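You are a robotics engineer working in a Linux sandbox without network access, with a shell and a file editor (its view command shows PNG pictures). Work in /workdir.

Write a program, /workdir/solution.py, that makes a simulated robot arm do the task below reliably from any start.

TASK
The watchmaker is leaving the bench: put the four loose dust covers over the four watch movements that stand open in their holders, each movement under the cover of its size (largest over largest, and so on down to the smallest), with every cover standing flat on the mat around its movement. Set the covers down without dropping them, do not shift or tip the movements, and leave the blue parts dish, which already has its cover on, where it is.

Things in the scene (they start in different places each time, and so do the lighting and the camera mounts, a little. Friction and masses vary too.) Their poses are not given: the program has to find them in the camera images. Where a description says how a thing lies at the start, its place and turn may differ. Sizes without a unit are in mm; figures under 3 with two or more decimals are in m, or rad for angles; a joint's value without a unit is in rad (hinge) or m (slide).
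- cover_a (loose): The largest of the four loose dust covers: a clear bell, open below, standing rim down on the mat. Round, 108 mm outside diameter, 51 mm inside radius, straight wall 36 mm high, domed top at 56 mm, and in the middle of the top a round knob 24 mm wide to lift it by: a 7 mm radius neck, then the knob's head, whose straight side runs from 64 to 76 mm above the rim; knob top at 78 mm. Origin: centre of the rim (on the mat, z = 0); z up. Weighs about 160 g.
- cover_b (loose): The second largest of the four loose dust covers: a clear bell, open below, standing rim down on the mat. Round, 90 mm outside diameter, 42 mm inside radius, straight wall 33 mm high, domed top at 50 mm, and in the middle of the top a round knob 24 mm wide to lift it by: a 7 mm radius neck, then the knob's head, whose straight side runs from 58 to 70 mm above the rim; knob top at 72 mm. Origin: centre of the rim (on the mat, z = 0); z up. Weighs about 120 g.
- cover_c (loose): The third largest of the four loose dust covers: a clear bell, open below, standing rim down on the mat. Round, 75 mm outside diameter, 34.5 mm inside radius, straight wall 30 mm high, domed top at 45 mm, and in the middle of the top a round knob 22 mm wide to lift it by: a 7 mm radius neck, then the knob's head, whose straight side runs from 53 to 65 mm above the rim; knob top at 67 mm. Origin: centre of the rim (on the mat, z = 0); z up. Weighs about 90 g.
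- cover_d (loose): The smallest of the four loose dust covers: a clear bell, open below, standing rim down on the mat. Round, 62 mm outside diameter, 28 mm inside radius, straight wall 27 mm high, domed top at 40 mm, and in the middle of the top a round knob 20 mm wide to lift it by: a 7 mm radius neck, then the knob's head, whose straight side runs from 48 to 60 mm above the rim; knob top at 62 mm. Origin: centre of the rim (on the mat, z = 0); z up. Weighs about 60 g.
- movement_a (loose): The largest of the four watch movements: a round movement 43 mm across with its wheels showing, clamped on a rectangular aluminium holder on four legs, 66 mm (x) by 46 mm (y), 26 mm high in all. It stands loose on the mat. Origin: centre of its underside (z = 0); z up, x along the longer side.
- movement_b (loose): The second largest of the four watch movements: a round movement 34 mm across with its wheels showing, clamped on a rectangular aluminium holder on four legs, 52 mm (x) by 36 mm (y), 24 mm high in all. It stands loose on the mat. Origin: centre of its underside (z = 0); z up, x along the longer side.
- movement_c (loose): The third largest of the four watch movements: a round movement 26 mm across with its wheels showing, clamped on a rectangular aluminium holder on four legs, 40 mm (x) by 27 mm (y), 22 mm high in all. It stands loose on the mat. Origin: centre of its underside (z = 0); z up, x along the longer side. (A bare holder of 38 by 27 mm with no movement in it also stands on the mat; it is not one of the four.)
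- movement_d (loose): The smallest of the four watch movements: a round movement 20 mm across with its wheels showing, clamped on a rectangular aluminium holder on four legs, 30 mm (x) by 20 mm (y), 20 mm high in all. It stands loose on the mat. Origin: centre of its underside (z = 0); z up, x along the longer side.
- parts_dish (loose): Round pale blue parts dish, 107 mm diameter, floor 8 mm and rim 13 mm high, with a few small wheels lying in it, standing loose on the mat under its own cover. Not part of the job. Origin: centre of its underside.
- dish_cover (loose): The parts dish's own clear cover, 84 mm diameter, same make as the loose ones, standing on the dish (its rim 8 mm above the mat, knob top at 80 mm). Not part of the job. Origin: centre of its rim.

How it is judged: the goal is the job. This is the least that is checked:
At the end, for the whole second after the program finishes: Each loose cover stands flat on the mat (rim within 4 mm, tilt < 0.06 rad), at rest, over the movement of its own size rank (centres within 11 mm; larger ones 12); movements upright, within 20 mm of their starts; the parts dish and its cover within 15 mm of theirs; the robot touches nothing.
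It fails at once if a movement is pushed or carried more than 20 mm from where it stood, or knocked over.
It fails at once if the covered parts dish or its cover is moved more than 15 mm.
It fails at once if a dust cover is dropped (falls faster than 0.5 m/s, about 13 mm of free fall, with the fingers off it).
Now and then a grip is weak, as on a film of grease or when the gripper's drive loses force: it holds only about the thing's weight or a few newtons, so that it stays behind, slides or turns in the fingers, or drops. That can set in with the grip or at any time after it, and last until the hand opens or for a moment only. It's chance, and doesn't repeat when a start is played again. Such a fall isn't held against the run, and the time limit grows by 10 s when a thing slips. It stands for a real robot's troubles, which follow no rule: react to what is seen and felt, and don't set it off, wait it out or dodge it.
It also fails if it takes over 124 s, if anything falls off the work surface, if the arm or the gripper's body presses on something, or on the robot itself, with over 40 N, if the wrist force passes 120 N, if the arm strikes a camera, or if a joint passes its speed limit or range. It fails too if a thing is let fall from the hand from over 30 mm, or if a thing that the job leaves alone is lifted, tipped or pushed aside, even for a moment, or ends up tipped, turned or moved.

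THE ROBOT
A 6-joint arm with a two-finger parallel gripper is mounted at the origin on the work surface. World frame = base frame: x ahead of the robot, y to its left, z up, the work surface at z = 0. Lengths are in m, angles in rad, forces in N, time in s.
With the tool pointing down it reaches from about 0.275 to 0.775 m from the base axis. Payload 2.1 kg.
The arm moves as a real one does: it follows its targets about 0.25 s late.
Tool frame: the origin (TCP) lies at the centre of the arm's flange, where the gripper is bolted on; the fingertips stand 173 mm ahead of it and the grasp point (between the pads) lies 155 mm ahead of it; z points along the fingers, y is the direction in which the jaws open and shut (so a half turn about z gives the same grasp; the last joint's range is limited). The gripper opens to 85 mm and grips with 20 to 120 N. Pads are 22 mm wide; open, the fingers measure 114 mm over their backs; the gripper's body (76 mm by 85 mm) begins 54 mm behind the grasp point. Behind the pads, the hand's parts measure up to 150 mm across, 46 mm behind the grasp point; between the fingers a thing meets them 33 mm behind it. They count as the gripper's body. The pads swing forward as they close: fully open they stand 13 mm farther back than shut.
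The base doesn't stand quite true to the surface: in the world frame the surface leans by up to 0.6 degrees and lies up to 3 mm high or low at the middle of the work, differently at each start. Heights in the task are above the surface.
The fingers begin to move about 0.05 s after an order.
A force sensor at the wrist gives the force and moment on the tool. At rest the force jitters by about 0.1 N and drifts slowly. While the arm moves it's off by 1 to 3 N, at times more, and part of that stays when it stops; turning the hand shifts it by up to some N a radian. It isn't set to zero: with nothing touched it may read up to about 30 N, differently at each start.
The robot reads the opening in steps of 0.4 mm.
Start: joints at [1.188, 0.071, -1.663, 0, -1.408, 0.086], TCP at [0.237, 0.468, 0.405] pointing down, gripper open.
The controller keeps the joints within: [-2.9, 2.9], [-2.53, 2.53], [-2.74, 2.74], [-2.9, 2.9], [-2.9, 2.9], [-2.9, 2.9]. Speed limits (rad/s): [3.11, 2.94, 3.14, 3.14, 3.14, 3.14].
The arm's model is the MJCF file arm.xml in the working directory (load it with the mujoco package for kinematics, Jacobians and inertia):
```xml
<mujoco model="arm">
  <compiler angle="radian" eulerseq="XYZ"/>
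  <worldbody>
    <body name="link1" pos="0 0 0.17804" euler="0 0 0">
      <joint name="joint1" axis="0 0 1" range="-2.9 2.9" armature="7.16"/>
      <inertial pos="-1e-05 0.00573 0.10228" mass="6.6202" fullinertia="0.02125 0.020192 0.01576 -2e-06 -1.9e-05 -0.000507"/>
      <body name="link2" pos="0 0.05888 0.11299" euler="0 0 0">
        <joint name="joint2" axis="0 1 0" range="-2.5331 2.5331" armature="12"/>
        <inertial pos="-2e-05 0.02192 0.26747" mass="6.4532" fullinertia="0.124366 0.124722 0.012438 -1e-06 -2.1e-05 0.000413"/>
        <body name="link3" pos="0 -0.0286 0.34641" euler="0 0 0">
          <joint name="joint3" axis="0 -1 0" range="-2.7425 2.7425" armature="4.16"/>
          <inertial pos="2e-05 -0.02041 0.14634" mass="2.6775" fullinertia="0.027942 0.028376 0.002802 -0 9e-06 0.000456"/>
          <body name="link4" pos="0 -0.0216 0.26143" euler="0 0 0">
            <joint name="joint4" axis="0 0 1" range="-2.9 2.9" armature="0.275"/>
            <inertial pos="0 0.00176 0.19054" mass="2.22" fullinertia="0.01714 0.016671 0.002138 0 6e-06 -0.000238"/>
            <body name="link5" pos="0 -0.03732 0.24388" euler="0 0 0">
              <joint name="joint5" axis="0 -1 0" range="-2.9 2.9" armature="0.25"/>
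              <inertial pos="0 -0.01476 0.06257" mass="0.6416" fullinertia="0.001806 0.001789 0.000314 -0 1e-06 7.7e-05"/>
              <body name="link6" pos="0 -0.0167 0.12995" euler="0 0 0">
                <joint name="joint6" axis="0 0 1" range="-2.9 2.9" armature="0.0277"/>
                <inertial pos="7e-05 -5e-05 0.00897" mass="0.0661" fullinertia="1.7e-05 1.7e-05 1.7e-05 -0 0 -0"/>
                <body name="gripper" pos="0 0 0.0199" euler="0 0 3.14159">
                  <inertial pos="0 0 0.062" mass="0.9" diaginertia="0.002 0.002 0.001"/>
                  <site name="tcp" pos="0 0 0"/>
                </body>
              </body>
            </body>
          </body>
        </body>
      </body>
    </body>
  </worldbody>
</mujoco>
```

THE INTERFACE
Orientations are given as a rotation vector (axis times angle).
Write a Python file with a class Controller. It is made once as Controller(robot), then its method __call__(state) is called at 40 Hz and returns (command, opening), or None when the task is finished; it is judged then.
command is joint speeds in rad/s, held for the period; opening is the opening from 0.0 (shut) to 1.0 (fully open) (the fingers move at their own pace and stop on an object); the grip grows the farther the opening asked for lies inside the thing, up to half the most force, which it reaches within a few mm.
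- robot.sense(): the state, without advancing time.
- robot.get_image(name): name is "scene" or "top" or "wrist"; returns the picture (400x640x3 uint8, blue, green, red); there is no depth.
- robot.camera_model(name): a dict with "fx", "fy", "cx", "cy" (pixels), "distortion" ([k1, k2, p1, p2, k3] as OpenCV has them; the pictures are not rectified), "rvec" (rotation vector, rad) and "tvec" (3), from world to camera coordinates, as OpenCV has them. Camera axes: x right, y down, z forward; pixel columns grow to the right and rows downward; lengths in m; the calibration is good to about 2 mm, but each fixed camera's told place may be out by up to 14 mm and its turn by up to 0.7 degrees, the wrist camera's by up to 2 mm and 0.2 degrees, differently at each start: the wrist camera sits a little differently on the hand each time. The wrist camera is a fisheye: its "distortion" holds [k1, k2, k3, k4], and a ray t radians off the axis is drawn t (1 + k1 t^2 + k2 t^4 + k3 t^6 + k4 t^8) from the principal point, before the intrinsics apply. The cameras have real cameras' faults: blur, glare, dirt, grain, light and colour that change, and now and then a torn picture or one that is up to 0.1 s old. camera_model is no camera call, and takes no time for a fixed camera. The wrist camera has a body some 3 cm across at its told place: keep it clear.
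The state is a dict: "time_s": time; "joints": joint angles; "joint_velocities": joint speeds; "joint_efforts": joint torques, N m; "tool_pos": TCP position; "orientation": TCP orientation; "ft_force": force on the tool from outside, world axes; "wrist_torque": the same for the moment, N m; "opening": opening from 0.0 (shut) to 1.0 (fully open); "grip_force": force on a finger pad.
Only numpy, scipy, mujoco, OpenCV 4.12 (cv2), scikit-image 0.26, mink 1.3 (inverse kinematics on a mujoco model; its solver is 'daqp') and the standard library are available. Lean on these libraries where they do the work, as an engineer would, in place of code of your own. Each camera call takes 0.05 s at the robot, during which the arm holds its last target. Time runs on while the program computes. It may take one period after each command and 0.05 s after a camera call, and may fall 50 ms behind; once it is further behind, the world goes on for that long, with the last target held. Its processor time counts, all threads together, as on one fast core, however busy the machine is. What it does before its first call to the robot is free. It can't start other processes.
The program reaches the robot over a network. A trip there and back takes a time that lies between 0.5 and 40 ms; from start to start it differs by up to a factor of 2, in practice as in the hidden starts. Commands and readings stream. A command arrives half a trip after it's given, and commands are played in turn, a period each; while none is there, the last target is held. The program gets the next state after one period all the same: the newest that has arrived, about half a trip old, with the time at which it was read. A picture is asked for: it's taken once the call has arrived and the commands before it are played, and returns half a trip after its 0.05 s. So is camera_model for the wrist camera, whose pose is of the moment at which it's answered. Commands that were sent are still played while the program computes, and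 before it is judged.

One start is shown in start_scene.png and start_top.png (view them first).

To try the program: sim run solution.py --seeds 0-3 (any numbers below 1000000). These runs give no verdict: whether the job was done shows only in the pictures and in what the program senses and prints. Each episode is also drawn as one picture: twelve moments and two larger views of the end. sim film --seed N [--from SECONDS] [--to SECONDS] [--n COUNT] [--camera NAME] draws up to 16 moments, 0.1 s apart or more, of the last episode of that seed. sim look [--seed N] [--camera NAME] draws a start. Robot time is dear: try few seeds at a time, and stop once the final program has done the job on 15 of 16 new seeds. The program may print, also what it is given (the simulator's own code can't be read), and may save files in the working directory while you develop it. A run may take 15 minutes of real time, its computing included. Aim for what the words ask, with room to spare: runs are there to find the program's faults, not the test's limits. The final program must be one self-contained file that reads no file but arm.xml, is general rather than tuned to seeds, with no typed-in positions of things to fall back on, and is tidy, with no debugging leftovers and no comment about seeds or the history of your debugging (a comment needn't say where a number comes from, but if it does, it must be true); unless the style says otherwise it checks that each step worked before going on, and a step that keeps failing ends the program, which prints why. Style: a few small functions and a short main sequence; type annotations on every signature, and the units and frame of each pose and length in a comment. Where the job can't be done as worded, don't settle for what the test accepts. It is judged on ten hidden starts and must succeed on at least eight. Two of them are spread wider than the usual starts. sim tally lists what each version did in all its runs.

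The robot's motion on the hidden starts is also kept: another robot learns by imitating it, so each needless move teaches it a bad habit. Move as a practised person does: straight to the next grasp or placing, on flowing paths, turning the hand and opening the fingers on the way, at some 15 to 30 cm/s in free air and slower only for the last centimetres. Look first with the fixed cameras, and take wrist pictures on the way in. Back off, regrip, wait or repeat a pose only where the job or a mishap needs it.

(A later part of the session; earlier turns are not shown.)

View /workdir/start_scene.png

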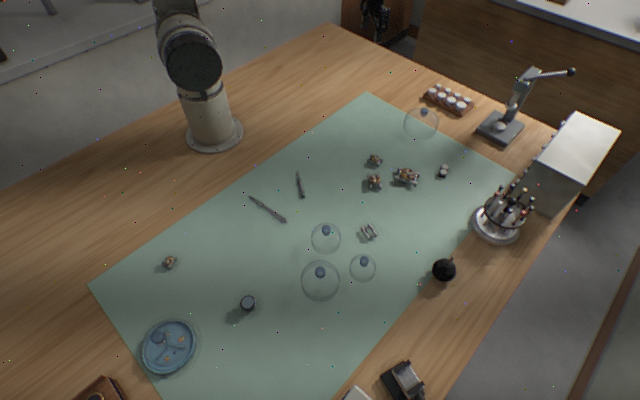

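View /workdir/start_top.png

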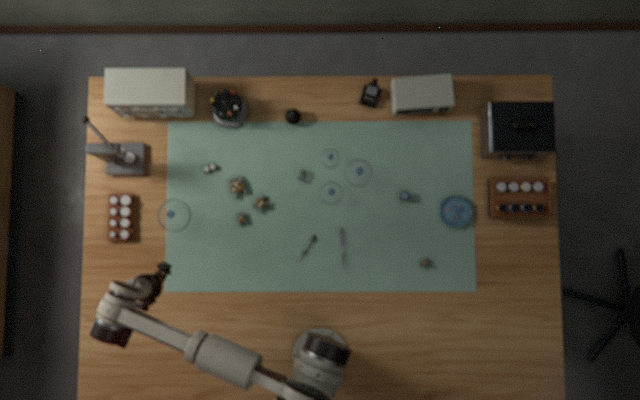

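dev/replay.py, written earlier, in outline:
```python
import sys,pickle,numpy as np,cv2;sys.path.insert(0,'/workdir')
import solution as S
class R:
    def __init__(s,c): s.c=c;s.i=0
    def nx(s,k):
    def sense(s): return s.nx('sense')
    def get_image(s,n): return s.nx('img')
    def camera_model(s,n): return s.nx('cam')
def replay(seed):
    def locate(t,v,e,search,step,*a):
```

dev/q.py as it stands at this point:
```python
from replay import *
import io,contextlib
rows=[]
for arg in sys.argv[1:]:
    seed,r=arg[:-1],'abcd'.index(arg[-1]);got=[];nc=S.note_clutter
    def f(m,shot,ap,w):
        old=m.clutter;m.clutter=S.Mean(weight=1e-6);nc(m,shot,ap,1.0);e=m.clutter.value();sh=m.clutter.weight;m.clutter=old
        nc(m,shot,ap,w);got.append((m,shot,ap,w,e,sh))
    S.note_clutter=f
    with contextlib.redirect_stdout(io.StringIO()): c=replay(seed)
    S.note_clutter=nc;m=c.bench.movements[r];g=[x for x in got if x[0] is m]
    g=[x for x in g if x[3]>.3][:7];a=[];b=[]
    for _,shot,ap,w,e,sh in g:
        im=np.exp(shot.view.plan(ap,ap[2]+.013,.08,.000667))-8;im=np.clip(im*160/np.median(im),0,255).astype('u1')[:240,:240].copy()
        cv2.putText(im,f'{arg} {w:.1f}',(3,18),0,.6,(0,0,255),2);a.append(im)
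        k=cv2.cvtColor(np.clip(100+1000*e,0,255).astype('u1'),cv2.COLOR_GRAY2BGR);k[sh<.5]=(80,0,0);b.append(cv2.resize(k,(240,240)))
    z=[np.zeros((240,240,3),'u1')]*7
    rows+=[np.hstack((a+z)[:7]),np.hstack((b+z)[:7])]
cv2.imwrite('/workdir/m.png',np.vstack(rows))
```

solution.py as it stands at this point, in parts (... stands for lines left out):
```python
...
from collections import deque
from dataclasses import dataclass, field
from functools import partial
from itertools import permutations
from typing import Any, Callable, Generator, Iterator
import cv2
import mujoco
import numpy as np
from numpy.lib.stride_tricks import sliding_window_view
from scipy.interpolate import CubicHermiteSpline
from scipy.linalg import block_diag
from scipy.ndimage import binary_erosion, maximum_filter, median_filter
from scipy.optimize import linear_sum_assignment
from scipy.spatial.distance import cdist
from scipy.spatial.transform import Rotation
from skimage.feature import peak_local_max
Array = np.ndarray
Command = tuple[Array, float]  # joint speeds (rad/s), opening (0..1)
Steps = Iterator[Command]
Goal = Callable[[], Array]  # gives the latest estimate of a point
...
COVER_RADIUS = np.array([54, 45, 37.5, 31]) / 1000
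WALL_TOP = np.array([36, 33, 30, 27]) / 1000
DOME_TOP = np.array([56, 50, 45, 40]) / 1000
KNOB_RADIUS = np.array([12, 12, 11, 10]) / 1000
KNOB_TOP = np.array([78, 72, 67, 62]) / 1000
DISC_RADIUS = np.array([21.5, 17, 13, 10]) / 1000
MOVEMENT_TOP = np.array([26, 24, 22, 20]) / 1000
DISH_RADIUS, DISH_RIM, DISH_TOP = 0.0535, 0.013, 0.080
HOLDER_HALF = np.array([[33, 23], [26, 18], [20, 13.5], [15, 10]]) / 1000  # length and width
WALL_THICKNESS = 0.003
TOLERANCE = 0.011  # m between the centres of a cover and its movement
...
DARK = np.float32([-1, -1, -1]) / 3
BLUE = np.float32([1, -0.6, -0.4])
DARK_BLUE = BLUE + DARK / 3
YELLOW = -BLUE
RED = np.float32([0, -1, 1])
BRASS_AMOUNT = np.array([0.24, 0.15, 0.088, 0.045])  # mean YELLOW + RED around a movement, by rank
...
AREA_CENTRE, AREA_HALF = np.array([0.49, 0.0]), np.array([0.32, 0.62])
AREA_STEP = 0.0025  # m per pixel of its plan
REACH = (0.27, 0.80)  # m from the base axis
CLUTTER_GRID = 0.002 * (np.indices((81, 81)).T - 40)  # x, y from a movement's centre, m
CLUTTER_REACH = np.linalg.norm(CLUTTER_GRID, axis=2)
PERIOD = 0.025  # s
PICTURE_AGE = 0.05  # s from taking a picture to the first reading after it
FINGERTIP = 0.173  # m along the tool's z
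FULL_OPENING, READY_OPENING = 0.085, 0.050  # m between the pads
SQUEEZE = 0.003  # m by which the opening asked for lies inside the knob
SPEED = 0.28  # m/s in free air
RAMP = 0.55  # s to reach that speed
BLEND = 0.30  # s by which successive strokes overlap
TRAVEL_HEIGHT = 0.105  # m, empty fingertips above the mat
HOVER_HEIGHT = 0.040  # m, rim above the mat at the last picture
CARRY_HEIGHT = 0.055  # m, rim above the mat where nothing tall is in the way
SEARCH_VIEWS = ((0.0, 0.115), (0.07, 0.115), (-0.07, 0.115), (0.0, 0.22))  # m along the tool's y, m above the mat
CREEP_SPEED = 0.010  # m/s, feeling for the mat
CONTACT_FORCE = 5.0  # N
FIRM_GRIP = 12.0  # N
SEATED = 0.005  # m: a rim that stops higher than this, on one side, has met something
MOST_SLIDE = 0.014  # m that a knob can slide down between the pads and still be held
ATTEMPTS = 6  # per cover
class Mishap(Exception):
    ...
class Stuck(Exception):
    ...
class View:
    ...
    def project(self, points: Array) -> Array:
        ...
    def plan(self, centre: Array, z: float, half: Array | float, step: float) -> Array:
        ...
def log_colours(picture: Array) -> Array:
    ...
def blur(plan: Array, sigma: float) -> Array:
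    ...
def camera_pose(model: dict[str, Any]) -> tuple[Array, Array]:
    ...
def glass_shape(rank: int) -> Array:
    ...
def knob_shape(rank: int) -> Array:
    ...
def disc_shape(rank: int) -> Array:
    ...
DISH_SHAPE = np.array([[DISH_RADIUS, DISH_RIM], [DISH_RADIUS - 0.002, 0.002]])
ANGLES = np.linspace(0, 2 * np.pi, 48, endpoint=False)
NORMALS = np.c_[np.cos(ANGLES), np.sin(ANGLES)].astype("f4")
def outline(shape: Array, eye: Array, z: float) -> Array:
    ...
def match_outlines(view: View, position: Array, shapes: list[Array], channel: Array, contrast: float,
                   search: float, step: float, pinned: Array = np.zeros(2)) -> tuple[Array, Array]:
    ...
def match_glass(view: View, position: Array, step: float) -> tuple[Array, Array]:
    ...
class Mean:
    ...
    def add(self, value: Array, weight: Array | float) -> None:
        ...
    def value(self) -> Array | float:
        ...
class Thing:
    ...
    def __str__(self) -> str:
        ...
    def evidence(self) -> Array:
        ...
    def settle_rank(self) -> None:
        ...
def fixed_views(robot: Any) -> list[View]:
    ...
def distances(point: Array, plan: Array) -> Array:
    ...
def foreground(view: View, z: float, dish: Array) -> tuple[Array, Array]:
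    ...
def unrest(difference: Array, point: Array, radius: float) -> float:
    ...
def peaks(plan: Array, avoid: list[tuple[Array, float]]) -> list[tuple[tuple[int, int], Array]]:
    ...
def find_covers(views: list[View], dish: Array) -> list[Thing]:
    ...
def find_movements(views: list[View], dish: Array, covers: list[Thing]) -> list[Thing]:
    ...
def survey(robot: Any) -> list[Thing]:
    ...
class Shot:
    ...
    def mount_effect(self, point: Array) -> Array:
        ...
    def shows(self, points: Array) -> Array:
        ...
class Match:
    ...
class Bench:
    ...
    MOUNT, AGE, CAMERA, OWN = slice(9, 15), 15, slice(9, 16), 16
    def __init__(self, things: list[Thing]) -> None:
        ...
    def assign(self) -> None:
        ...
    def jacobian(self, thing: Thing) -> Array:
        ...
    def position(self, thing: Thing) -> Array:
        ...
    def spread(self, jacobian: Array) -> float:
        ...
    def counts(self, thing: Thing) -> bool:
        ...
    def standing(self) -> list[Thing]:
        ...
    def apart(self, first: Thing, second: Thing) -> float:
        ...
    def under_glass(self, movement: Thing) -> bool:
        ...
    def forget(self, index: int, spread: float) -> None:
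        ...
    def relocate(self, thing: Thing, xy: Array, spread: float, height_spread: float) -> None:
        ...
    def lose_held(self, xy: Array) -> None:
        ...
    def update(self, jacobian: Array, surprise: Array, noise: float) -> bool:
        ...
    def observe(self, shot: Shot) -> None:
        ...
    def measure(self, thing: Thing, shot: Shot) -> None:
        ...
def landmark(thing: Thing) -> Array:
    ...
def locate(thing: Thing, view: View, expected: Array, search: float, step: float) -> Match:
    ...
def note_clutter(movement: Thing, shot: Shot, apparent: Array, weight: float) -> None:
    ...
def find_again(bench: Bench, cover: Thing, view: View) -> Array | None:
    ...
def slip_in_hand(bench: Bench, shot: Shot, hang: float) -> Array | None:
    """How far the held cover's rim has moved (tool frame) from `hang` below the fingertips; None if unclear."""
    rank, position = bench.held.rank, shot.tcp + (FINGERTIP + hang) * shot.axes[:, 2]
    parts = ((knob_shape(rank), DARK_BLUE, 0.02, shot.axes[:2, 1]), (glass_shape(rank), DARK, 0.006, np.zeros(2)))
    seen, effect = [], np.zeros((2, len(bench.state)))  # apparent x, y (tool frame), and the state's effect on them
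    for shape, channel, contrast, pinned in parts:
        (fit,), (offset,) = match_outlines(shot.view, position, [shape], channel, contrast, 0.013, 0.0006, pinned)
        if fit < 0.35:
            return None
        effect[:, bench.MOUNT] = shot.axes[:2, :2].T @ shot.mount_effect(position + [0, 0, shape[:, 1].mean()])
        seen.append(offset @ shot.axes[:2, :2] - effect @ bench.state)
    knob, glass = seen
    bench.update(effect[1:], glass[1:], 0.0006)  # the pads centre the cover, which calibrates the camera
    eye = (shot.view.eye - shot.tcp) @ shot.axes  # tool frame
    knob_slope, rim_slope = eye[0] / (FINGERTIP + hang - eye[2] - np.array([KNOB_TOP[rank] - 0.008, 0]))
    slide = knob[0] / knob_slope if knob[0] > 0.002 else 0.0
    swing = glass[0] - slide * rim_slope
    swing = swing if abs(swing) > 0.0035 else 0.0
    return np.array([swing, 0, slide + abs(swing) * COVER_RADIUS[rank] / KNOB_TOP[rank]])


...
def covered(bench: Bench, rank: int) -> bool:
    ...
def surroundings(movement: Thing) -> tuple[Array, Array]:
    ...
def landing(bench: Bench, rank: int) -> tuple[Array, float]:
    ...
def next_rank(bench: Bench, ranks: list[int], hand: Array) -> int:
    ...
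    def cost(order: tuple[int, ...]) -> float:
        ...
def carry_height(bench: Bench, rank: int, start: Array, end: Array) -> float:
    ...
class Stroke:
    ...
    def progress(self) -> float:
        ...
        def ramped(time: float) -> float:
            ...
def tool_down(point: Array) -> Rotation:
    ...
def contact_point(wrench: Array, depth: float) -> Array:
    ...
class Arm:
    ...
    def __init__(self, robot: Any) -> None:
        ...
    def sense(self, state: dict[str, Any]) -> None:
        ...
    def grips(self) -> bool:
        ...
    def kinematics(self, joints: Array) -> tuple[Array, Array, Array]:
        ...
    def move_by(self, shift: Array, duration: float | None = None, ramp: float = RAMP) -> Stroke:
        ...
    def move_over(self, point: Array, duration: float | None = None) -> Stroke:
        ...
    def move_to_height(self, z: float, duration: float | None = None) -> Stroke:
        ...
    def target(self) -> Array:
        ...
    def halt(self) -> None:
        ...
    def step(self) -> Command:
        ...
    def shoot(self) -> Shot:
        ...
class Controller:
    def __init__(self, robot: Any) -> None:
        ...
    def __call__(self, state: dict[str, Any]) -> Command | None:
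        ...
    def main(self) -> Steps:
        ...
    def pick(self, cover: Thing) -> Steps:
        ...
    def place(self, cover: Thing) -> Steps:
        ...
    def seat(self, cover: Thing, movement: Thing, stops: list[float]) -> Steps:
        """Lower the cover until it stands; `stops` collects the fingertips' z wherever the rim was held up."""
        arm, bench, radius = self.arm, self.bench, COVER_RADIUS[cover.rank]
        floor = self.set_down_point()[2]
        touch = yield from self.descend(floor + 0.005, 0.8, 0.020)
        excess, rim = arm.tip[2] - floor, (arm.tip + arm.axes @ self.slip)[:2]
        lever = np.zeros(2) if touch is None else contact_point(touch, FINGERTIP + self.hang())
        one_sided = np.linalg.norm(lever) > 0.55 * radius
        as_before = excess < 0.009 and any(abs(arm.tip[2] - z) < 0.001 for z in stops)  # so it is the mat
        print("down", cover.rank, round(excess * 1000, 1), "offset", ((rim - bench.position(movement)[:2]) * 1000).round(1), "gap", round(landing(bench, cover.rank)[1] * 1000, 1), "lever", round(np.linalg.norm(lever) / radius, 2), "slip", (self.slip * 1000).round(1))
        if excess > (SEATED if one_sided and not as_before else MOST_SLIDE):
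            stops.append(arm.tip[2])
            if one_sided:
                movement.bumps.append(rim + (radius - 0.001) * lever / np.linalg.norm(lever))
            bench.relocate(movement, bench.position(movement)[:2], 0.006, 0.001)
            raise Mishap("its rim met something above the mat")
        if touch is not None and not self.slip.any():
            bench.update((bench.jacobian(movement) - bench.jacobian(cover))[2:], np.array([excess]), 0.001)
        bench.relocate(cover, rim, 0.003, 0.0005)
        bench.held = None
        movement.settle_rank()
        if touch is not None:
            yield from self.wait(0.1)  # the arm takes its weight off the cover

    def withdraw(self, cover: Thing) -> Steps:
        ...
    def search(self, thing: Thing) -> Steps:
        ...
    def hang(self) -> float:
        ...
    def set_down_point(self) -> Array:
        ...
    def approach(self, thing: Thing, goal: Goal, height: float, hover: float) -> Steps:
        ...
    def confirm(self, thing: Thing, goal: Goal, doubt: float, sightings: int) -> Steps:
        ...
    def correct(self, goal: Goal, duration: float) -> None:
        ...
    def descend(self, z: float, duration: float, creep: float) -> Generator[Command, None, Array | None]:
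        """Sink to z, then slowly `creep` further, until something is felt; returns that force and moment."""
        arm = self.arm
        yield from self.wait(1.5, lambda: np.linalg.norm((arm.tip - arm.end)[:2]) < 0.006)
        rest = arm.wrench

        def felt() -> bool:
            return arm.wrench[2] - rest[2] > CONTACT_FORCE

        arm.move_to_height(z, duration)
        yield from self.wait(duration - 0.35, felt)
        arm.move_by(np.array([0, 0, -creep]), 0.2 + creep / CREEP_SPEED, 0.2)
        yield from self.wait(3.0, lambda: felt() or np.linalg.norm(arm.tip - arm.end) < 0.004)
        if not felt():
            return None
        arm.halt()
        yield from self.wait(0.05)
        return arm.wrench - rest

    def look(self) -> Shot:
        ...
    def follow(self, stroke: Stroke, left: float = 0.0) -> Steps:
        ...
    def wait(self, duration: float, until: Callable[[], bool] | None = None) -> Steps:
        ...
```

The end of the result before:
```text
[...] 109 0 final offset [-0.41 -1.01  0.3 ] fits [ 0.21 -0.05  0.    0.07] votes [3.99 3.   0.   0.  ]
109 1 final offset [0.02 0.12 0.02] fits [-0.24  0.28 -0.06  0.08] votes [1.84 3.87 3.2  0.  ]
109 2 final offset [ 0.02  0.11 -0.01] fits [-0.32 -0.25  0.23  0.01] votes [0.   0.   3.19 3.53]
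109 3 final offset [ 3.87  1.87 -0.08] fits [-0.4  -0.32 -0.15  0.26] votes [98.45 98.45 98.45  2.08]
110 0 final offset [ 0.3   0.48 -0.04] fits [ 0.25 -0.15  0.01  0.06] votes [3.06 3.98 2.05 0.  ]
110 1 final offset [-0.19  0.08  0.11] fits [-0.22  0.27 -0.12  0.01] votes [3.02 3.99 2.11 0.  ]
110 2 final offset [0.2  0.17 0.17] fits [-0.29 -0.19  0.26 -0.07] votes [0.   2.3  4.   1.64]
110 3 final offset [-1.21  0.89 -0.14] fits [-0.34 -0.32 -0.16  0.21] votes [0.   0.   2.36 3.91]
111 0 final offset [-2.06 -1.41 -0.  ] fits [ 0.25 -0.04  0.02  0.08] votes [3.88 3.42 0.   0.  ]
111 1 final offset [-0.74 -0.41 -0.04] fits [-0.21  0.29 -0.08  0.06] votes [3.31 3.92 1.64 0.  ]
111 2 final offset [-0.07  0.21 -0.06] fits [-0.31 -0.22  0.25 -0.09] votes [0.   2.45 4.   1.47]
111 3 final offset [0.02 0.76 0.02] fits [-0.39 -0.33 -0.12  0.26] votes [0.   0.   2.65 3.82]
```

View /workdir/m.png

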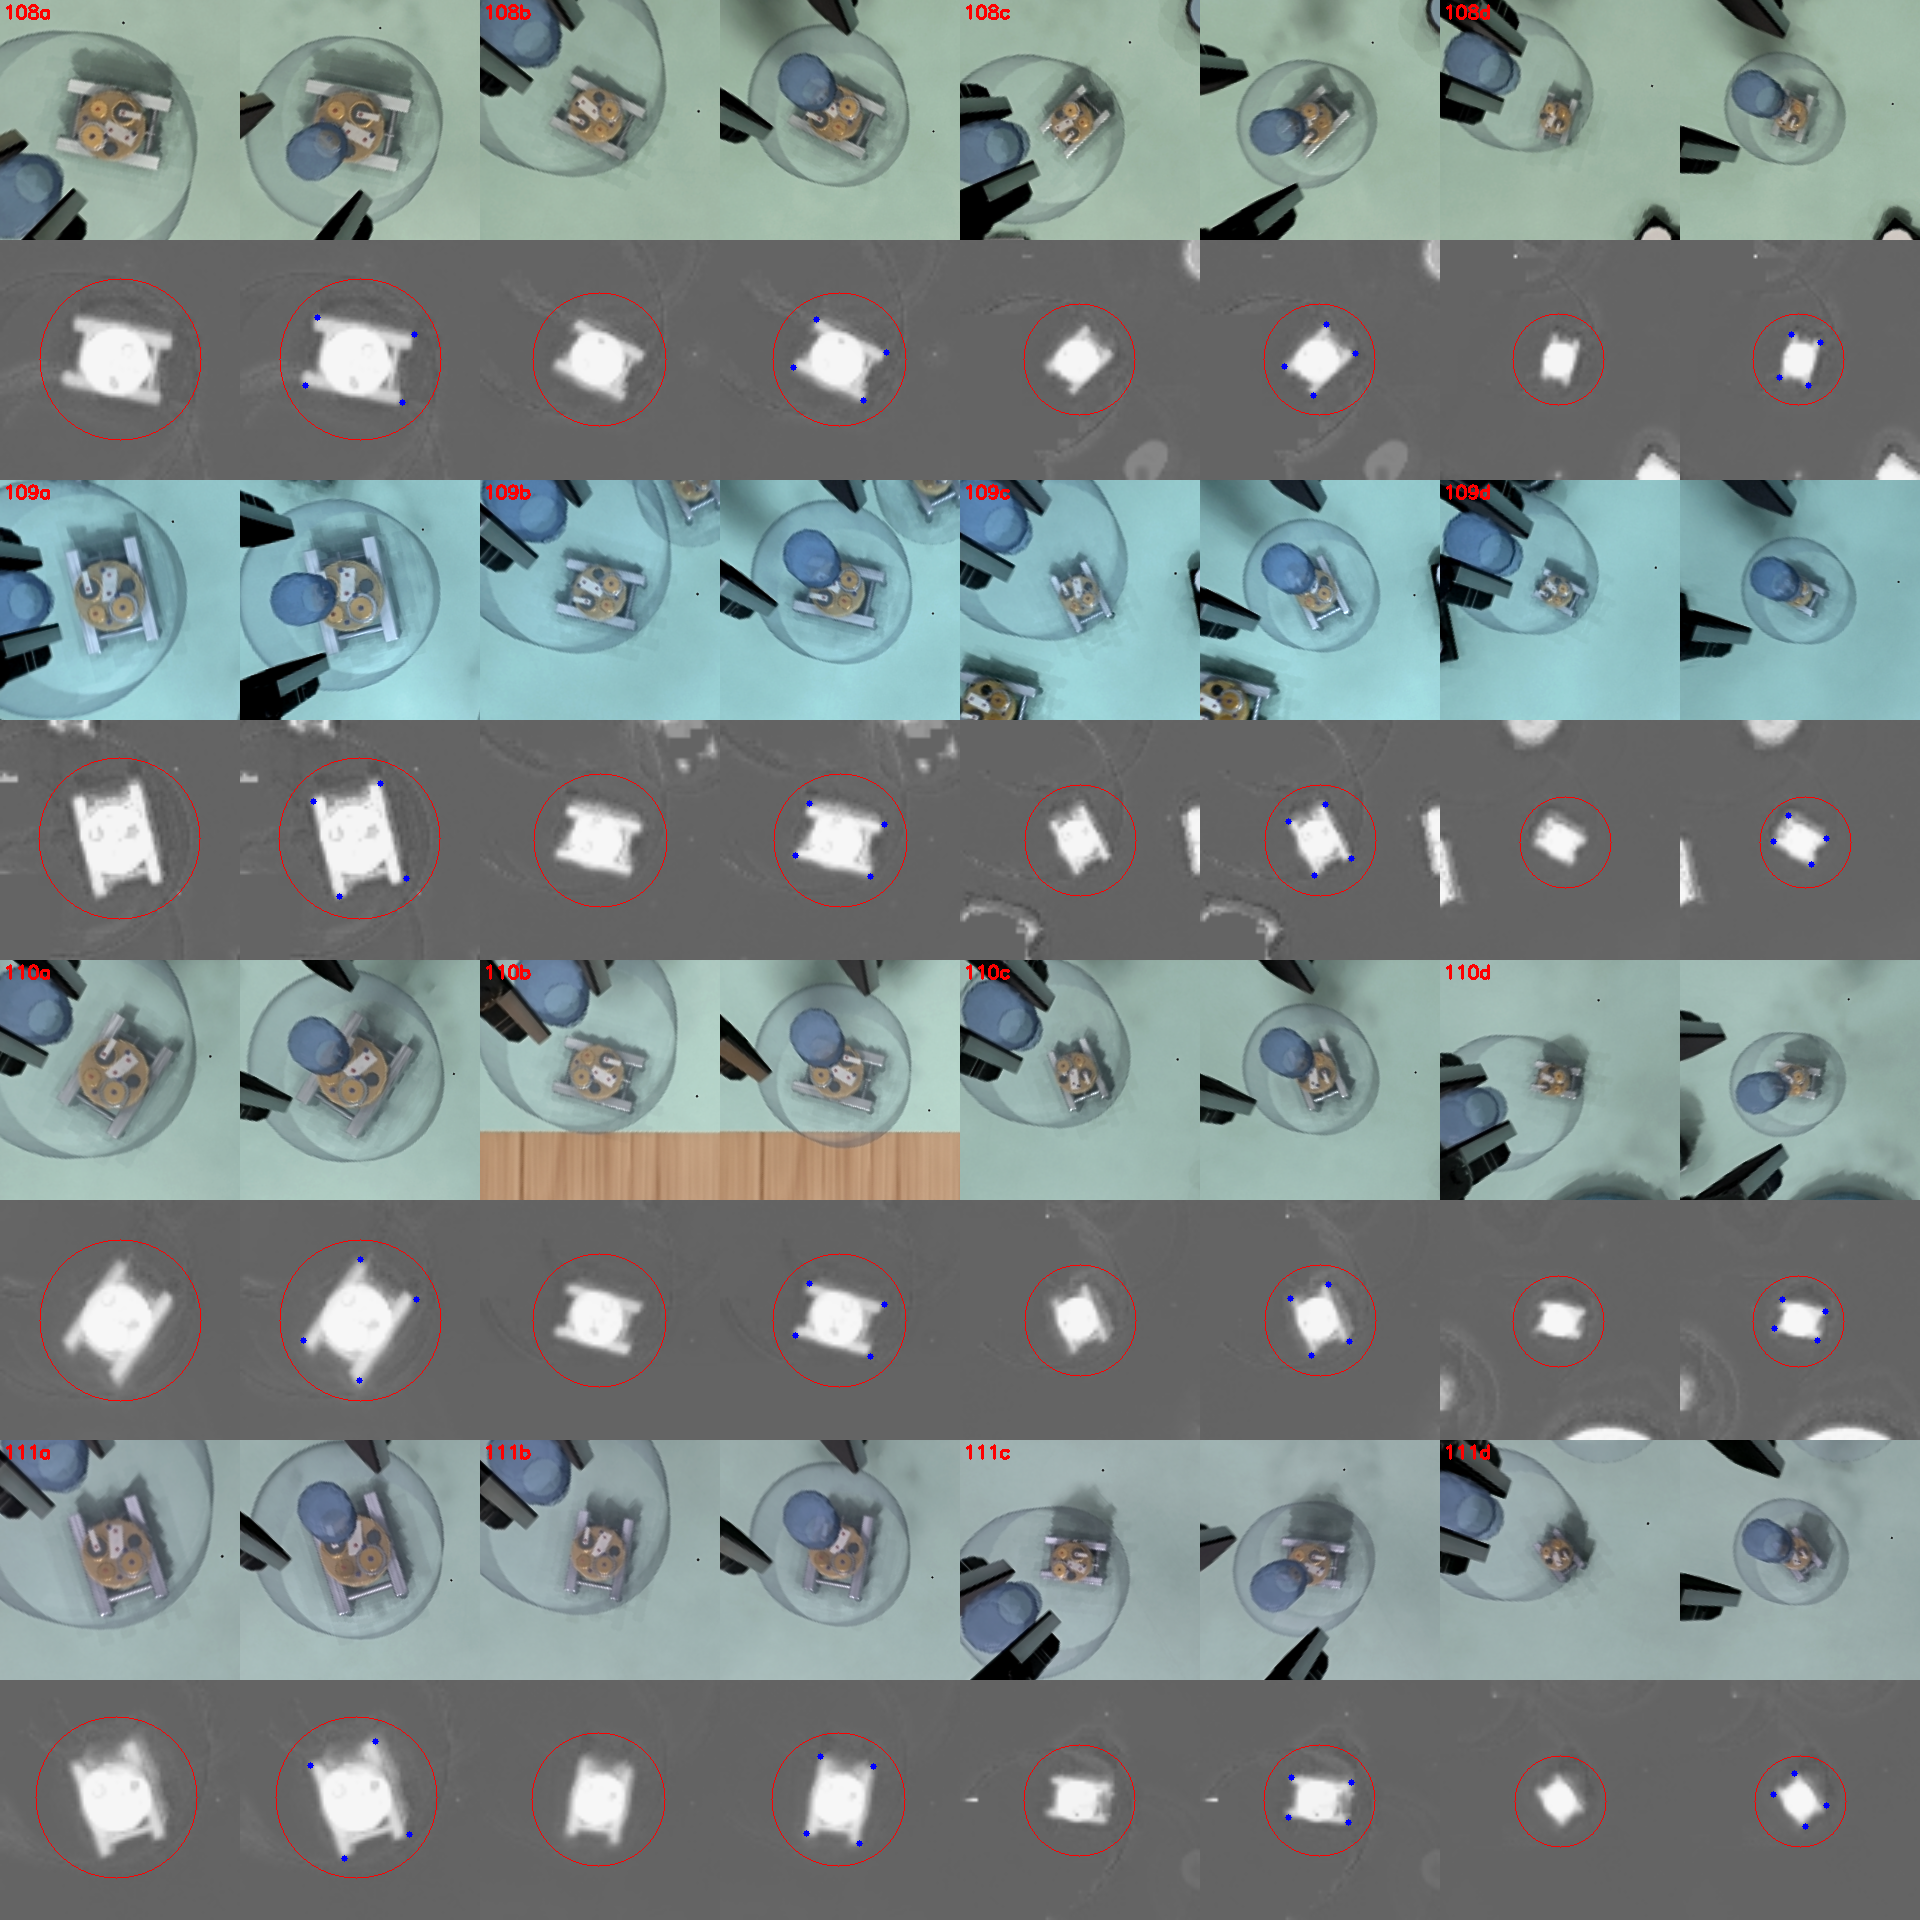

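```bash
cd /workdir && cat > dev/s.py <<'P'
from replay import *
import io,contextlib
ims=[]
for seed in sys.argv[1:]:
    out=[];sl=S.slip_in_hand;mo=S.match_outlines
    def f(b,shot,hang):
        rec=[]
        def g(*a): r=mo(*a);rec.append((r[0][0],r[1][0]@shot.axes[:2,:2]*1e3));return r
        S.match_outlines=g;r=sl(b,shot,hang);S.match_outlines=mo
        out.append(f"{seed}{'abcd'[b.held.rank]} t={replay.c.arm.state['time_s']:.1f} "+' '.join(f'{a:.2f} {o}' for a,o in rec)+f' -> {None if r is None else r*1e3}')
        if r is not None and r.any():
            p=shot.tcp+(S.FINGERTIP+hang)*shot.axes[:,2];z=S.KNOB_TOP[b.held.rank]-.008
            pl=shot.view.plan(p,p[2]+z,.04,.0003);im=np.exp(pl)-8;im=np.clip(im*160/np.median(im),0,255).astype('u1').copy()
            for q in S.outline(S.knob_shape(b.held.rank),shot.view.eye-p,z): cv2.circle(im,tuple((q/.0003+len(im)//2).astype(int).tolist()),1,(0,0,255))
            ims.append(np.vstack([im,cv2.cvtColor(cv2.normalize(pl@S.DARK_BLUE,None,0,255,cv2.NORM_MINMAX).astype('u1'),cv2.COLOR_GRAY2BGR)]))
        return r
    S.slip_in_hand=f
    with contextlib.redirect_stdout(io.StringIO()): replay(seed)
    S.slip_in_hand=sl;print('\n'.join(out))
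cv2.imwrite('/workdir/m.png',np.hstack(ims[:7]))
P
python dev/s.py 109 105 108 110 111 100 22
```

View /workdir/m.png

```text
109a t=5.8 0.47 [0.1  0.75] 0.68 [-0.81  3.43] -> [0. 0. 0.]
109a t=6.6 0.42 [-0.86  0.45] 0.67 [-1.04  3.23] -> [0. 0. 0.]
109a t=7.1 0.38 [-0.53  0.91] 0.68 [-1.09  3.87] -> [0. 0. 0.]
109c t=14.1 0.30 [-0.57  1.13] -> None
109c t=14.8 0.38 [-1.18  2.08] 0.63 [0.89 3.58] -> [0. 0. 0.]
109c t=15.5 0.31 [-1.    1.96] -> None
109d t=22.5 0.29 [0.51 1.05] -> None
109d t=23.2 0.38 [5.34 0.97] 0.65 [-0.78  3.43] -> [-4.67  0.   10.85]
109d t=23.8 0.35 [-0.23  1.8 ] -> None
109b t=33.1 0.33 [-0.38  1.17] -> None
109b t=33.8 0.40 [-0.35  1.72] 0.59 [-0.63  3.47] -> [0. 0. 0.]
109b t=34.5 0.38 [-0.42  1.41] 0.57 [-0.72  3.63] -> [0. 0. 0.]
105c t=6.7 0.28 [-1.09  1.08] -> None
105c t=7.4 0.27 [-0.82  1.12] -> None
105c t=7.9 0.27 [-1.05  1.16] -> None
105b t=14.7 0.46 [-1.44  1.37] 0.74 [-1.9   3.24] -> [0. 0. 0.]
105b t=15.5 0.49 [2.83 0.53] 0.70 [-0.07  2.81] -> [0.   0.   4.58]
105b t=16.0 0.49 [2.73 0.65] 0.71 [0.27 2.6 ] -> [0.   0.   4.41]
105a t=23.3 0.35 [-0.83  1.03] 0.37 [-0.49  2.66] -> [0. 0. 0.]
105a t=24.1 0.31 [-0.94  1.17] -> None
105a t=24.8 0.37 [-0.98  1.19] 0.23 [-2.5   6.13] -> None
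105d t=33.9 0.23 [-0.42  1.31] -> None
105d t=34.6 0.22 [-0.29  1.23] -> None
105d t=35.3 0.23 [0.47 1.11] -> None
108a t=7.5 0.45 [-0.77 -0.04] 0.71 [-0.66  1.18] -> [0. 0. 0.]
108a t=8.2 0.54 [-0.42  0.2 ] 0.60 [-0.17  1.2 ] -> [0. 0. 0.]
108a t=8.9 0.60 [-0.32  0.3 ] 0.73 [-0.38  1.23] -> [0. 0. 0.]
108d t=15.8 0.38 [-0.51 -0.1 ] 0.69 [-1.46  0.67] -> [0. 0. 0.]
108d t=16.5 0.58 [0.6  0.55] 0.68 [-0.37  1.2 ] -> [0. 0. 0.]
108d t=17.0 0.65 [0.23 0.37] 0.68 [-0.59  0.87] -> [0. 0. 0.]
108c t=23.6 0.48 [-0.41 -0.11] 0.71 [-0.68  0.7 ] -> [0. 0. 0.]
108c t=24.3 0.42 [-0.65 -0.31] 0.54 [-0.24  1.2 ] -> [0. 0. 0.]
108c t=24.8 0.45 [-1.16  0.02] 0.71 [-1.36  1.06] -> [0. 0. 0.]
108b t=32.3 0.49 [-1.5   0.83] 0.75 [-1.68  0.74] -> [0. 0. 0.]
108b t=33.1 0.70 [-1.85  0.71] 0.59 [-1.74  0.94] -> [0. 0. 0.]
108b t=33.7 0.71 [-2.13  0.64] 0.58 [-1.79  0.87] -> [0. 0. 0.]
110c t=6.5 0.47 [-0.7  -0.06] 0.69 [-0.44  1.49] -> [0. 0. 0.]
110c t=7.2 0.46 [-0.99  0.21] 0.60 [-0.6   1.86] -> [0. 0. 0.]
110c t=7.7 0.54 [-1.21  0.53] 0.72 [-1.34  1.16] -> [0. 0. 0.]
110d t=14.6 0.51 [-0.63  0.06] 0.73 [-1.06  1.04] -> [0. 0. 0.]
110d t=15.4 0.51 [-0.68 -0.4 ] 0.72 [-1.1   0.83] -> [0. 0. 0.]
110d t=15.9 0.41 [ 0.57 -0.51] 0.49 [0.16 0.97] -> [0. 0. 0.]
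110a t=24.1 0.43 [-0.05 -0.05] 0.65 [-0.52  1.08] -> [0. 0. 0.]
110a t=24.9 0.47 [ 0.26 -0.32] 0.63 [-0.65  1.24] -> [0. 0. 0.]
110a t=25.4 0.50 [-0.05  0.09] 0.55 [-0.47  1.1 ] -> [0. 0. 0.]
110b t=31.4 0.64 [-0.2   0.97] 0.63 [-0.1   2.89] -> [0. 0. 0.]
110b t=31.9 0.74 [-0.36  1.01] 0.53 [-0.58  1.94] -> [0. 0. 0.]
111a t=7.9 0.39 [-0.96  0.11] 0.48 [-1.62  2.24] -> [0. 0. 0.]
111a t=8.6 0.60 [-1.93  0.91] 0.47 [-2.16  2.51] -> [0. 0. 0.]
111a t=9.3 0.66 [-2.04  1.16] 0.38 [-1.47  1.65] -> [0. 0. 0.]
111c t=17.2 0.59 [-0.51  0.75] 0.45 [1.09 1.68] -> [0. 0. 0.]
111c t=17.7 0.62 [-0.94  0.94] 0.63 [0.71 1.49] -> [0. 0. 0.]
111d t=24.6 0.36 [0.17 0.32] 0.65 [-1.12  2.04] -> [0. 0. 0.]
111d t=25.4 0.25 [ 3.05 -0.57] -> None
111d t=26.0 0.36 [-0.07  0.35] 0.52 [-0.92  1.94] -> [0. 0. 0.]
111b t=32.3 0.37 [-0.08  0.42] 0.56 [-0.69  2.08] -> [0. 0. 0.]
111b t=33.1 0.59 [-0.1   1.07] 0.57 [-0.78  2.26] -> [0. 0. 0.]
111b t=33.7 0.63 [-0.34  1.04] 0.67 [-0.8   1.97] -> [0. 0. 0.]
100d t=6.3 0.45 [0.06 0.03] 0.65 [-1.16  1.32] -> [0. 0. 0.]
100d t=7.0 0.25 [-0.35 -0.15] -> None
100d t=7.6 0.43 [-0.2   0.06] 0.64 [-1.64  1.1 ] -> [0. 0. 0.]
100c t=15.5 0.65 [0.68 0.19] 0.72 [0.18 1.28] -> [0. 0. 0.]
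100c t=16.1 0.67 [0.17 0.38] 0.73 [-0.61  1.28] -> [0. 0. 0.]
22c t=5.7 0.49 [0.64 0.32] 0.54 [-0.6  1.8] -> [0. 0. 0.]
22c t=6.2 0.45 [0.07 0.5 ] 0.66 [-0.91  1.87] -> [0. 0. 0.]
22a t=13.8 0.72 [0.32 0.66] 0.80 [-0.28  1.18] -> [0. 0. 0.]
22a t=14.5 0.71 [-0.08  0.63] 0.68 [-0.54  1.16] -> [0. 0. 0.]
22a t=15.2 0.63 [0.09 0.55] 0.77 [-0.46  1.46] -> [0. 0. 0.]
22b t=22.1 0.65 [0.77 0.61] 0.77 [0.37 1.71] -> [0. 0. 0.]
22b t=22.6 0.68 [0.97 0.68] 0.77 [0.07 1.66] -> [0. 0. 0.]
22d t=28.6 0.72 [0.79 0.39] 0.68 [-0.09  1.4 ] -> [0. 0. 0.]
22d t=29.3 0.64 [0.83 0.34] 0.63 [-0.1   1.35] -> [0. 0. 0.]
22d t=30.1 0.50 [0.99 0.2 ] 0.60 [-0.61  1.67] -> [0. 0. 0.]
```

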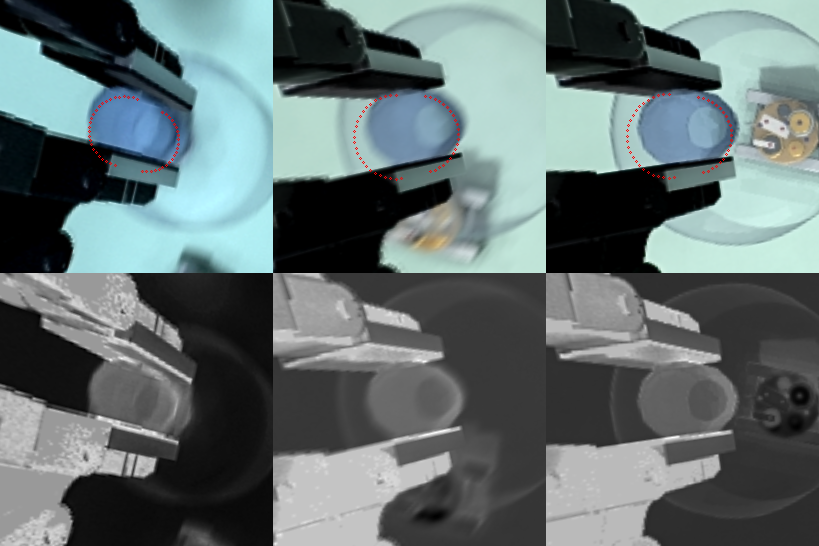

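```bash
cd /workdir && python - <<'P'
s=open('solution.py').read()
def rep(a,b):
    global s
    assert s.count(a)==1,(s.count(a),a)
    s=s.replace(a,b)
i=s.index("    rank, position = bench.held.rank, shot.tcp");j=s.index("    eye = (shot.view.eye - shot.tcp) @ shot.axes  # tool frame\n    knob_slope")
s=s[:i]+'''    rank, position = bench.held.rank, shot.tcp + (FINGERTIP + hang) * shot.axes[:, 2]
    parts = ((glass_shape(rank), DARK, 0.006, np.zeros(2)), (knob_shape(rank), DARK_BLUE, 0.02, shot.axes[:2, 1]))
    seen, effect = [], np.zeros((2, len(bench.state)))  # each part's apparent shift along the tool's x
    for shape, channel, contrast, pinned in parts:
        effect[:, bench.MOUNT] = shot.mount_effect(position + [0, 0, shape[:, 1].mean()])
        expected = position + np.r_[effect @ bench.state, 0]
        (fit,), (offset,) = match_outlines(shot.view, expected, [shape], channel, contrast, 0.013, 0.0006, pinned)
        if fit < 0.4:
            return None
        if not pinned.any():  # the pads centre the cover along the tool's y, which calibrates the camera
            bench.update(shot.axes[None, :2, 1] @ effect, shot.axes[None, :2, 1] @ offset, 0.0006)
        seen.append(offset @ shot.axes[:2, 0])
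    glass, knob = seen
'''+s[j:]
rep("slide = knob[0] / knob_slope if knob[0] > 0.002 else 0.0","slide = knob / knob_slope if knob > 0.002 else 0.0")
rep("swing = glass[0] - slide","swing = glass - slide")
rep("self.descend(floor + 0.005, 0.8, 0.020)","self.descend(floor + 0.005, 0.8, 0.020 + self.slip[2])")
rep("yield from self.wait(3.0, lambda: felt()","yield from self.wait(1 + creep / CREEP_SPEED, lambda: felt()")
open('solution.py','w').write(s)
P
python dev/s.py 109 105 108 110 111 100 22 101 102 104 106 107
```

```text
109a t=5.8 0.68 [-0.97  3.24] 0.64 [-0.41  0.17] -> [0. 0. 0.]
109a t=6.6 0.70 [-1.18  0.64] 0.49 [-0.94  0.07] -> [0. 0. 0.]
109a t=7.1 0.67 [-1.3   1.12] 0.51 [-0.94 -0.17] -> [0. 0. 0.]
109c t=14.1 0.71 [-0.2   0.45] 0.49 [-1.    0.16] -> [0. 0. 0.]
109c t=14.8 0.60 [0.51 0.25] 0.65 [-1.26 -0.18] -> [0. 0. 0.]
109c t=15.5 0.59 [ 1.   -0.26] 0.69 [-1.21  0.03] -> [0. 0. 0.]
109d t=22.5 0.67 [-1.28  0.11] 0.43 [-0.58 -0.04] -> [0. 0. 0.]
109d t=23.2 0.65 [-1.33  0.14] 0.61 [-0.84  0.04] -> [0. 0. 0.]
109d t=23.8 0.57 [-1.35  0.28] 0.64 [-1.   -0.04] -> [0. 0. 0.]
105c t=6.7 0.64 [-0.04  2.71] 0.41 [-1.5  -0.28] -> [0. 0. 0.]
105c t=7.4 0.69 [-2.07  0.63] 0.39 [-1.44 -0.48] -> None
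105c t=7.9 0.74 [-2.23  0.34] 0.42 [-1.77 -0.44] -> [0. 0. 0.]
105b t=14.7 0.70 [-2.07  0.28] 0.54 [-1.86 -0.88] -> [0. 0. 0.]
105b t=15.5 0.71 [-0.26 -0.25] 0.43 [ 3.02 -1.02] -> [0.   0.   5.06]
105b t=16.0 0.71 [ 0.16 -0.65] 0.49 [ 2.73 -0.27] -> [0.   0.   4.57]
105a t=23.3 0.35 [-0.72 -0.11] -> None
105a t=24.1 0.29 [-1.    1.14] -> None
105a t=24.8 0.23 [-0.22 -0.08] -> None
105d t=33.9 0.53 [-1.98  0.8 ] 0.34 [-1.29 -0.47] -> None
105d t=34.6 0.54 [-1.39  0.65] 0.37 [-1.29 -0.19] -> None
105d t=35.3 0.59 [-1.39  0.18] 0.40 [-1.56 -0.11] -> None
108a t=7.5 0.72 [-0.69  0.93] 0.46 [-0.91 -0.38] -> [0. 0. 0.]
108a t=8.2 0.60 [-0.21  0.4 ] 0.55 [-0.23 -0.43] -> [0. 0. 0.]
108a t=8.9 0.74 [-0.25  0.08] 0.61 [-0.25 -0.48] -> [0. 0. 0.]
108d t=15.8 0.67 [-1.14 -0.23] 0.36 [-0.41 -0.56] -> None
108d t=16.5 0.70 [-0.23  0.56] 0.64 [ 0.54 -0.25] -> [0. 0. 0.]
108d t=17.0 0.67 [-0.83 -0.17] 0.69 [-0.1  -0.26] -> [0. 0. 0.]
108c t=23.6 0.70 [-1.2  -0.22] 0.45 [-0.99 -0.74] -> [0. 0. 0.]
108c t=24.3 0.53 [-0.49  0.17] 0.40 [-1.24 -0.82] -> None
108c t=24.8 0.71 [-1.67  0.13] 0.44 [-1.51 -0.5 ] -> [0. 0. 0.]
108b t=32.3 0.72 [-1.97 -0.25] 0.57 [-1.82  0.07] -> [0. 0. 0.]
108b t=33.1 0.57 [-2.06 -0.04] 0.73 [-2.19 -0.16] -> [0. 0. 0.]
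108b t=33.7 0.62 [-2.15 -0.19] 0.72 [-2.25 -0.15] -> [0. 0. 0.]
110c t=6.5 0.69 [-0.56  1.06] 0.43 [-0.74 -0.54] -> [0. 0. 0.]
110c t=7.2 0.61 [-0.8   0.88] 0.46 [-1.01 -0.42] -> [0. 0. 0.]
110c t=7.7 0.72 [-1.16 -0.45] 0.60 [-1.36 -0.13] -> [0. 0. 0.]
110d t=14.6 0.73 [-1.05 -0.37] 0.46 [-0.6  -0.81] -> [0. 0. 0.]
110d t=15.4 0.72 [-0.84 -0.46] 0.43 [-0.64 -1.07] -> [0. 0. 0.]
110d t=15.9 0.47 [-0.76 -0.32] 0.32 [ 0.09 -1.33] -> None
110a t=24.1 0.65 [-0.77 -0.23] 0.40 [-0.64 -0.53] -> None
110a t=24.9 0.63 [-0.85  0.1 ] 0.44 [-0.58 -0.24] -> [0. 0. 0.]
110a t=25.4 0.59 [-0.98  0.01] 0.49 [-0.74 -0.03] -> [0. 0. 0.]
110b t=31.4 0.65 [-0.56  1.61] 0.70 [-0.86 -0.1 ] -> [0. 0. 0.]
110b t=31.9 0.53 [-0.84  0.42] 0.82 [-0.86 -0.18] -> [0. 0. 0.]
111a t=7.9 0.48 [-1.65  2.17] 0.37 [-1.13  1.24] -> None
111a t=8.6 0.45 [-2.19  0.78] 0.67 [-1.95 -0.51] -> [0. 0. 0.]
111a t=9.3 0.33 [-1.13 -0.41] -> None
111c t=17.2 0.47 [ 0.73 -0.29] 0.66 [-1.38 -0.59] -> [0. 0. 0.]
111c t=17.7 0.65 [-0.67 -0.36] 0.70 [-1.61 -0.44] -> [0. 0. 0.]
111d t=24.6 0.66 [-1.65  0.08] 0.32 [-0.74 -0.22] -> None
111d t=25.4 0.40 [-0.96  0.16] -> None
111d t=26.0 0.57 [-1.62 -0.05] 0.31 [-0.89 -0.68] -> None
111b t=32.3 0.61 [-1.23  0.2 ] 0.44 [-0.46  0.91] -> [0. 0. 0.]
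111b t=33.1 0.57 [-1.44  0.41] 0.65 [-1.06 -0.44] -> [0. 0. 0.]
111b t=33.7 0.70 [-1.53 -0.14] 0.70 [-1.15 -0.43] -> [0. 0. 0.]
100d t=6.3 0.65 [-1.57  1.19] 0.42 [-0.39 -0.62] -> [0. 0. 0.]
100d t=7.0 0.58 [-1.26  0.4 ] 0.20 [-1.13 -0.76] -> None
100d t=7.6 0.63 [-1.88  0.15] 0.42 [-0.94 -0.64] -> [0. 0. 0.]
100c t=15.5 0.73 [-0.35  0.09] 0.61 [-0.3  -0.69] -> [0. 0. 0.]
100c t=16.1 0.73 [-1.15  0.12] 0.67 [-0.71 -0.52] -> [0. 0. 0.]
22c t=5.7 0.54 [-1.2   1.39] 0.54 [0.1  0.09] -> [0. 0. 0.]
22c t=6.2 0.68 [-1.41  0.6 ] 0.50 [-0.59 -0.18] -> [0. 0. 0.]
22a t=13.8 0.80 [-0.83 -0.52] 0.74 [-0.43 -0.41] -> [0. 0. 0.]
22a t=14.5 0.69 [-1.17 -0.24] 0.75 [-0.93 -0.41] -> [0. 0. 0.]
22a t=15.2 0.77 [-1.34  0.04] 0.63 [-0.88 -0.46] -> [0. 0. 0.]
22b t=22.1 0.77 [-0.53  0.23] 0.69 [-0.3  -0.56] -> [0. 0. 0.]
22b t=22.6 0.77 [-0.72  0.11] 0.66 [-0.08 -0.52] -> [0. 0. 0.]
22d t=28.6 0.68 [-0.9  -0.15] 0.72 [-0.36 -0.71] -> [0. 0. 0.]
22d t=29.3 0.61 [-0.86 -0.1 ] 0.63 [-0.4  -0.75] -> [0. 0. 0.]
22d t=30.1 0.58 [-1.35  0.35] 0.50 [-0.65 -0.55] -> [0. 0. 0.]
101b t=5.9 0.62 [-1.73  1.5 ] 0.46 [-1.27 -0.96] -> [0. 0. 0.]
101b t=6.5 0.65 [-1.53  0.59] 0.47 [-1.64 -0.58] -> [0. 0. 0.]
101a t=12.3 0.77 [-0.37 -0.07] 0.44 [-0.31  0.12] -> [0. 0. 0.]
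101a t=13.0 0.63 [-0.38 -0.2 ] 0.46 [-0.29 -0.64] -> [0. 0. 0.]
101a t=13.5 0.80 [-0.62 -0.04] 0.49 [-0.4  -0.61] -> [0. 0. 0.]
101c t=20.1 0.76 [-1.06 -0.49] 0.55 [-1.22 -0.83] -> [0. 0. 0.]
101c t=20.6 0.76 [-1.67 -0.44] 0.58 [-1.41 -0.53] -> [0. 0. 0.]
101d t=28.6 0.64 [-1.54  0.31] 0.37 [-1.04 -0.66] -> None
101d t=29.3 0.47 [-1.08  0.23] 0.43 [-1.61 -0.18] -> [0. 0. 0.]
101d t=30.0 0.51 [-1.31 -0.13] 0.60 [-1.28 -0.15] -> [0. 0. 0.]
102b t=5.9 0.74 [-1.72  0.87] 0.53 [-1.17  0.31] -> [0. 0. 0.]
102b t=6.4 0.73 [-1.97 -0.16] 0.60 [-1.49  0.26] -> [0. 0. 0.]
102d t=13.8 0.67 [-1.8   0.02] 0.50 [-1.09 -0.09] -> [0. 0. 0.]
102d t=14.6 0.68 [-1.26 -0.08] 0.62 [-1.13 -0.13] -> [0. 0. 0.]
102d t=15.3 0.67 [-1.6  -0.01] 0.71 [-1.16 -0.2 ] -> [0. 0. 0.]
102a t=22.9 0.76 [-0.54 -0.29] 0.55 [-0.47 -0.26] -> [0. 0. 0.]
102a t=23.6 0.65 [-0.66 -0.33] 0.62 [-0.71 -0.71] -> [0. 0. 0.]
102a t=24.4 0.69 [-0.82 -0.39] 0.67 [-0.87 -0.49] -> [0. 0. 0.]
104b t=7.0 0.64 [-1.05  0.35] 0.57 [0.07 0.29] -> [0. 0. 0.]
104b t=7.8 0.69 [-0.56  0.35] 0.68 [-0.05 -0.39] -> [0. 0. 0.]
104b t=8.5 0.78 [-0.49 -0.27] 0.68 [ 0.02 -0.36] -> [0. 0. 0.]
104c t=15.1 0.73 [-1.04 -0.34] 0.55 [-0.25 -0.45] -> [0. 0. 0.]
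104c t=15.6 0.72 [-1.35 -0.28] 0.63 [-0.99 -0.22] -> [0. 0. 0.]
104a t=22.9 0.62 [-1.51 -0.42] 0.48 [-0.83 -0.79] -> [0. 0. 0.]
104a t=23.6 0.67 [-1.78 -0.2 ] 0.59 [-1.06 -0.58] -> [0. 0. 0.]
104a t=24.3 0.72 [-2.02 -0.17] 0.61 [-1.37 -0.43] -> [0. 0. 0.]
104d t=31.1 0.70 [-1.77 -0.27] 0.45 [-1.04 -0.64] -> [0. 0. 0.]
104d t=31.7 0.69 [-1.69  0.09] 0.48 [-1.18 -0.44] -> [0. 0. 0.]
106b t=5.2 0.73 [-2.26  1.34] 0.49 [-1.93 -0.39] -> [0. 0. 0.]
106b t=5.8 0.41 [-1.24  0.37] 0.51 [-2.83  0.03] -> [0. 0. 0.]
106d t=12.5 0.46 [-1.87  0.58] 0.60 [-1.5  -0.05] -> [0. 0. 0.]
106d t=13.0 0.47 [-1.19  0.3 ] 0.30 [-0.74 -0.08] -> None
106c t=25.4 0.61 [-1.46 -0.15] 0.60 [-0.94  0.13] -> [0. 0. 0.]
106c t=25.9 0.70 [-1.54 -0.22] 0.64 [-1.3   0.15] -> [0. 0. 0.]
106a t=34.1 0.68 [-2.32  0.16] 0.48 [-2.03  0.08] -> [0. 0. 0.]
106a t=34.8 0.60 [-2.99  0.49] 0.67 [-2.68  0.12] -> [0. 0. 0.]
106a t=35.5 0.48 [-3.17 -0.11] 0.66 [-2.91  0.06] -> [0. 0. 0.]
107d t=6.3 0.70 [-1.65  1.16] 0.59 [-0.94 -0.11] -> [0. 0. 0.]
107d t=7.0 0.74 [-1.69  0.34] 0.72 [-1.3   0.11] -> [0. 0. 0.]
107d t=7.6 0.62 [-1.74  0.49] 0.66 [-1.27  0.11] -> [0. 0. 0.]
107b t=15.0 0.76 [-0.85  1.05] 0.70 [-0.76  0.07] -> [0. 0. 0.]
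107b t=15.8 0.60 [-2.29  0.74] 0.53 [-2.27 -0.19] -> [0. 0. 0.]
107b t=16.5 0.68 [-2.51  0.55] 0.49 [-2.21  0.16] -> [0. 0. 0.]
107c t=22.6 0.71 [-1.95  0.25] 0.55 [-1.36 -0.05] -> [0. 0. 0.]
107c t=23.3 0.59 [-1.15  0.45] 0.47 [-1.26 -0.21] -> [0. 0. 0.]
107c t=24.0 0.62 [-2.06  0.25] 0.48 [-1.31  0.26] -> [0. 0. 0.]
107a t=32.6 0.71 [-1.34  0.37] 0.47 [-0.87 -0.17] -> [0. 0. 0.]
107a t=33.3 0.63 [-1.21  0.15] 0.45 [-1.07  0.26] -> [0. 0. 0.]
107a t=34.0 0.78 [-1.42  0.32] 0.49 [-1.07 -0.09] -> [0. 0. 0.]
```

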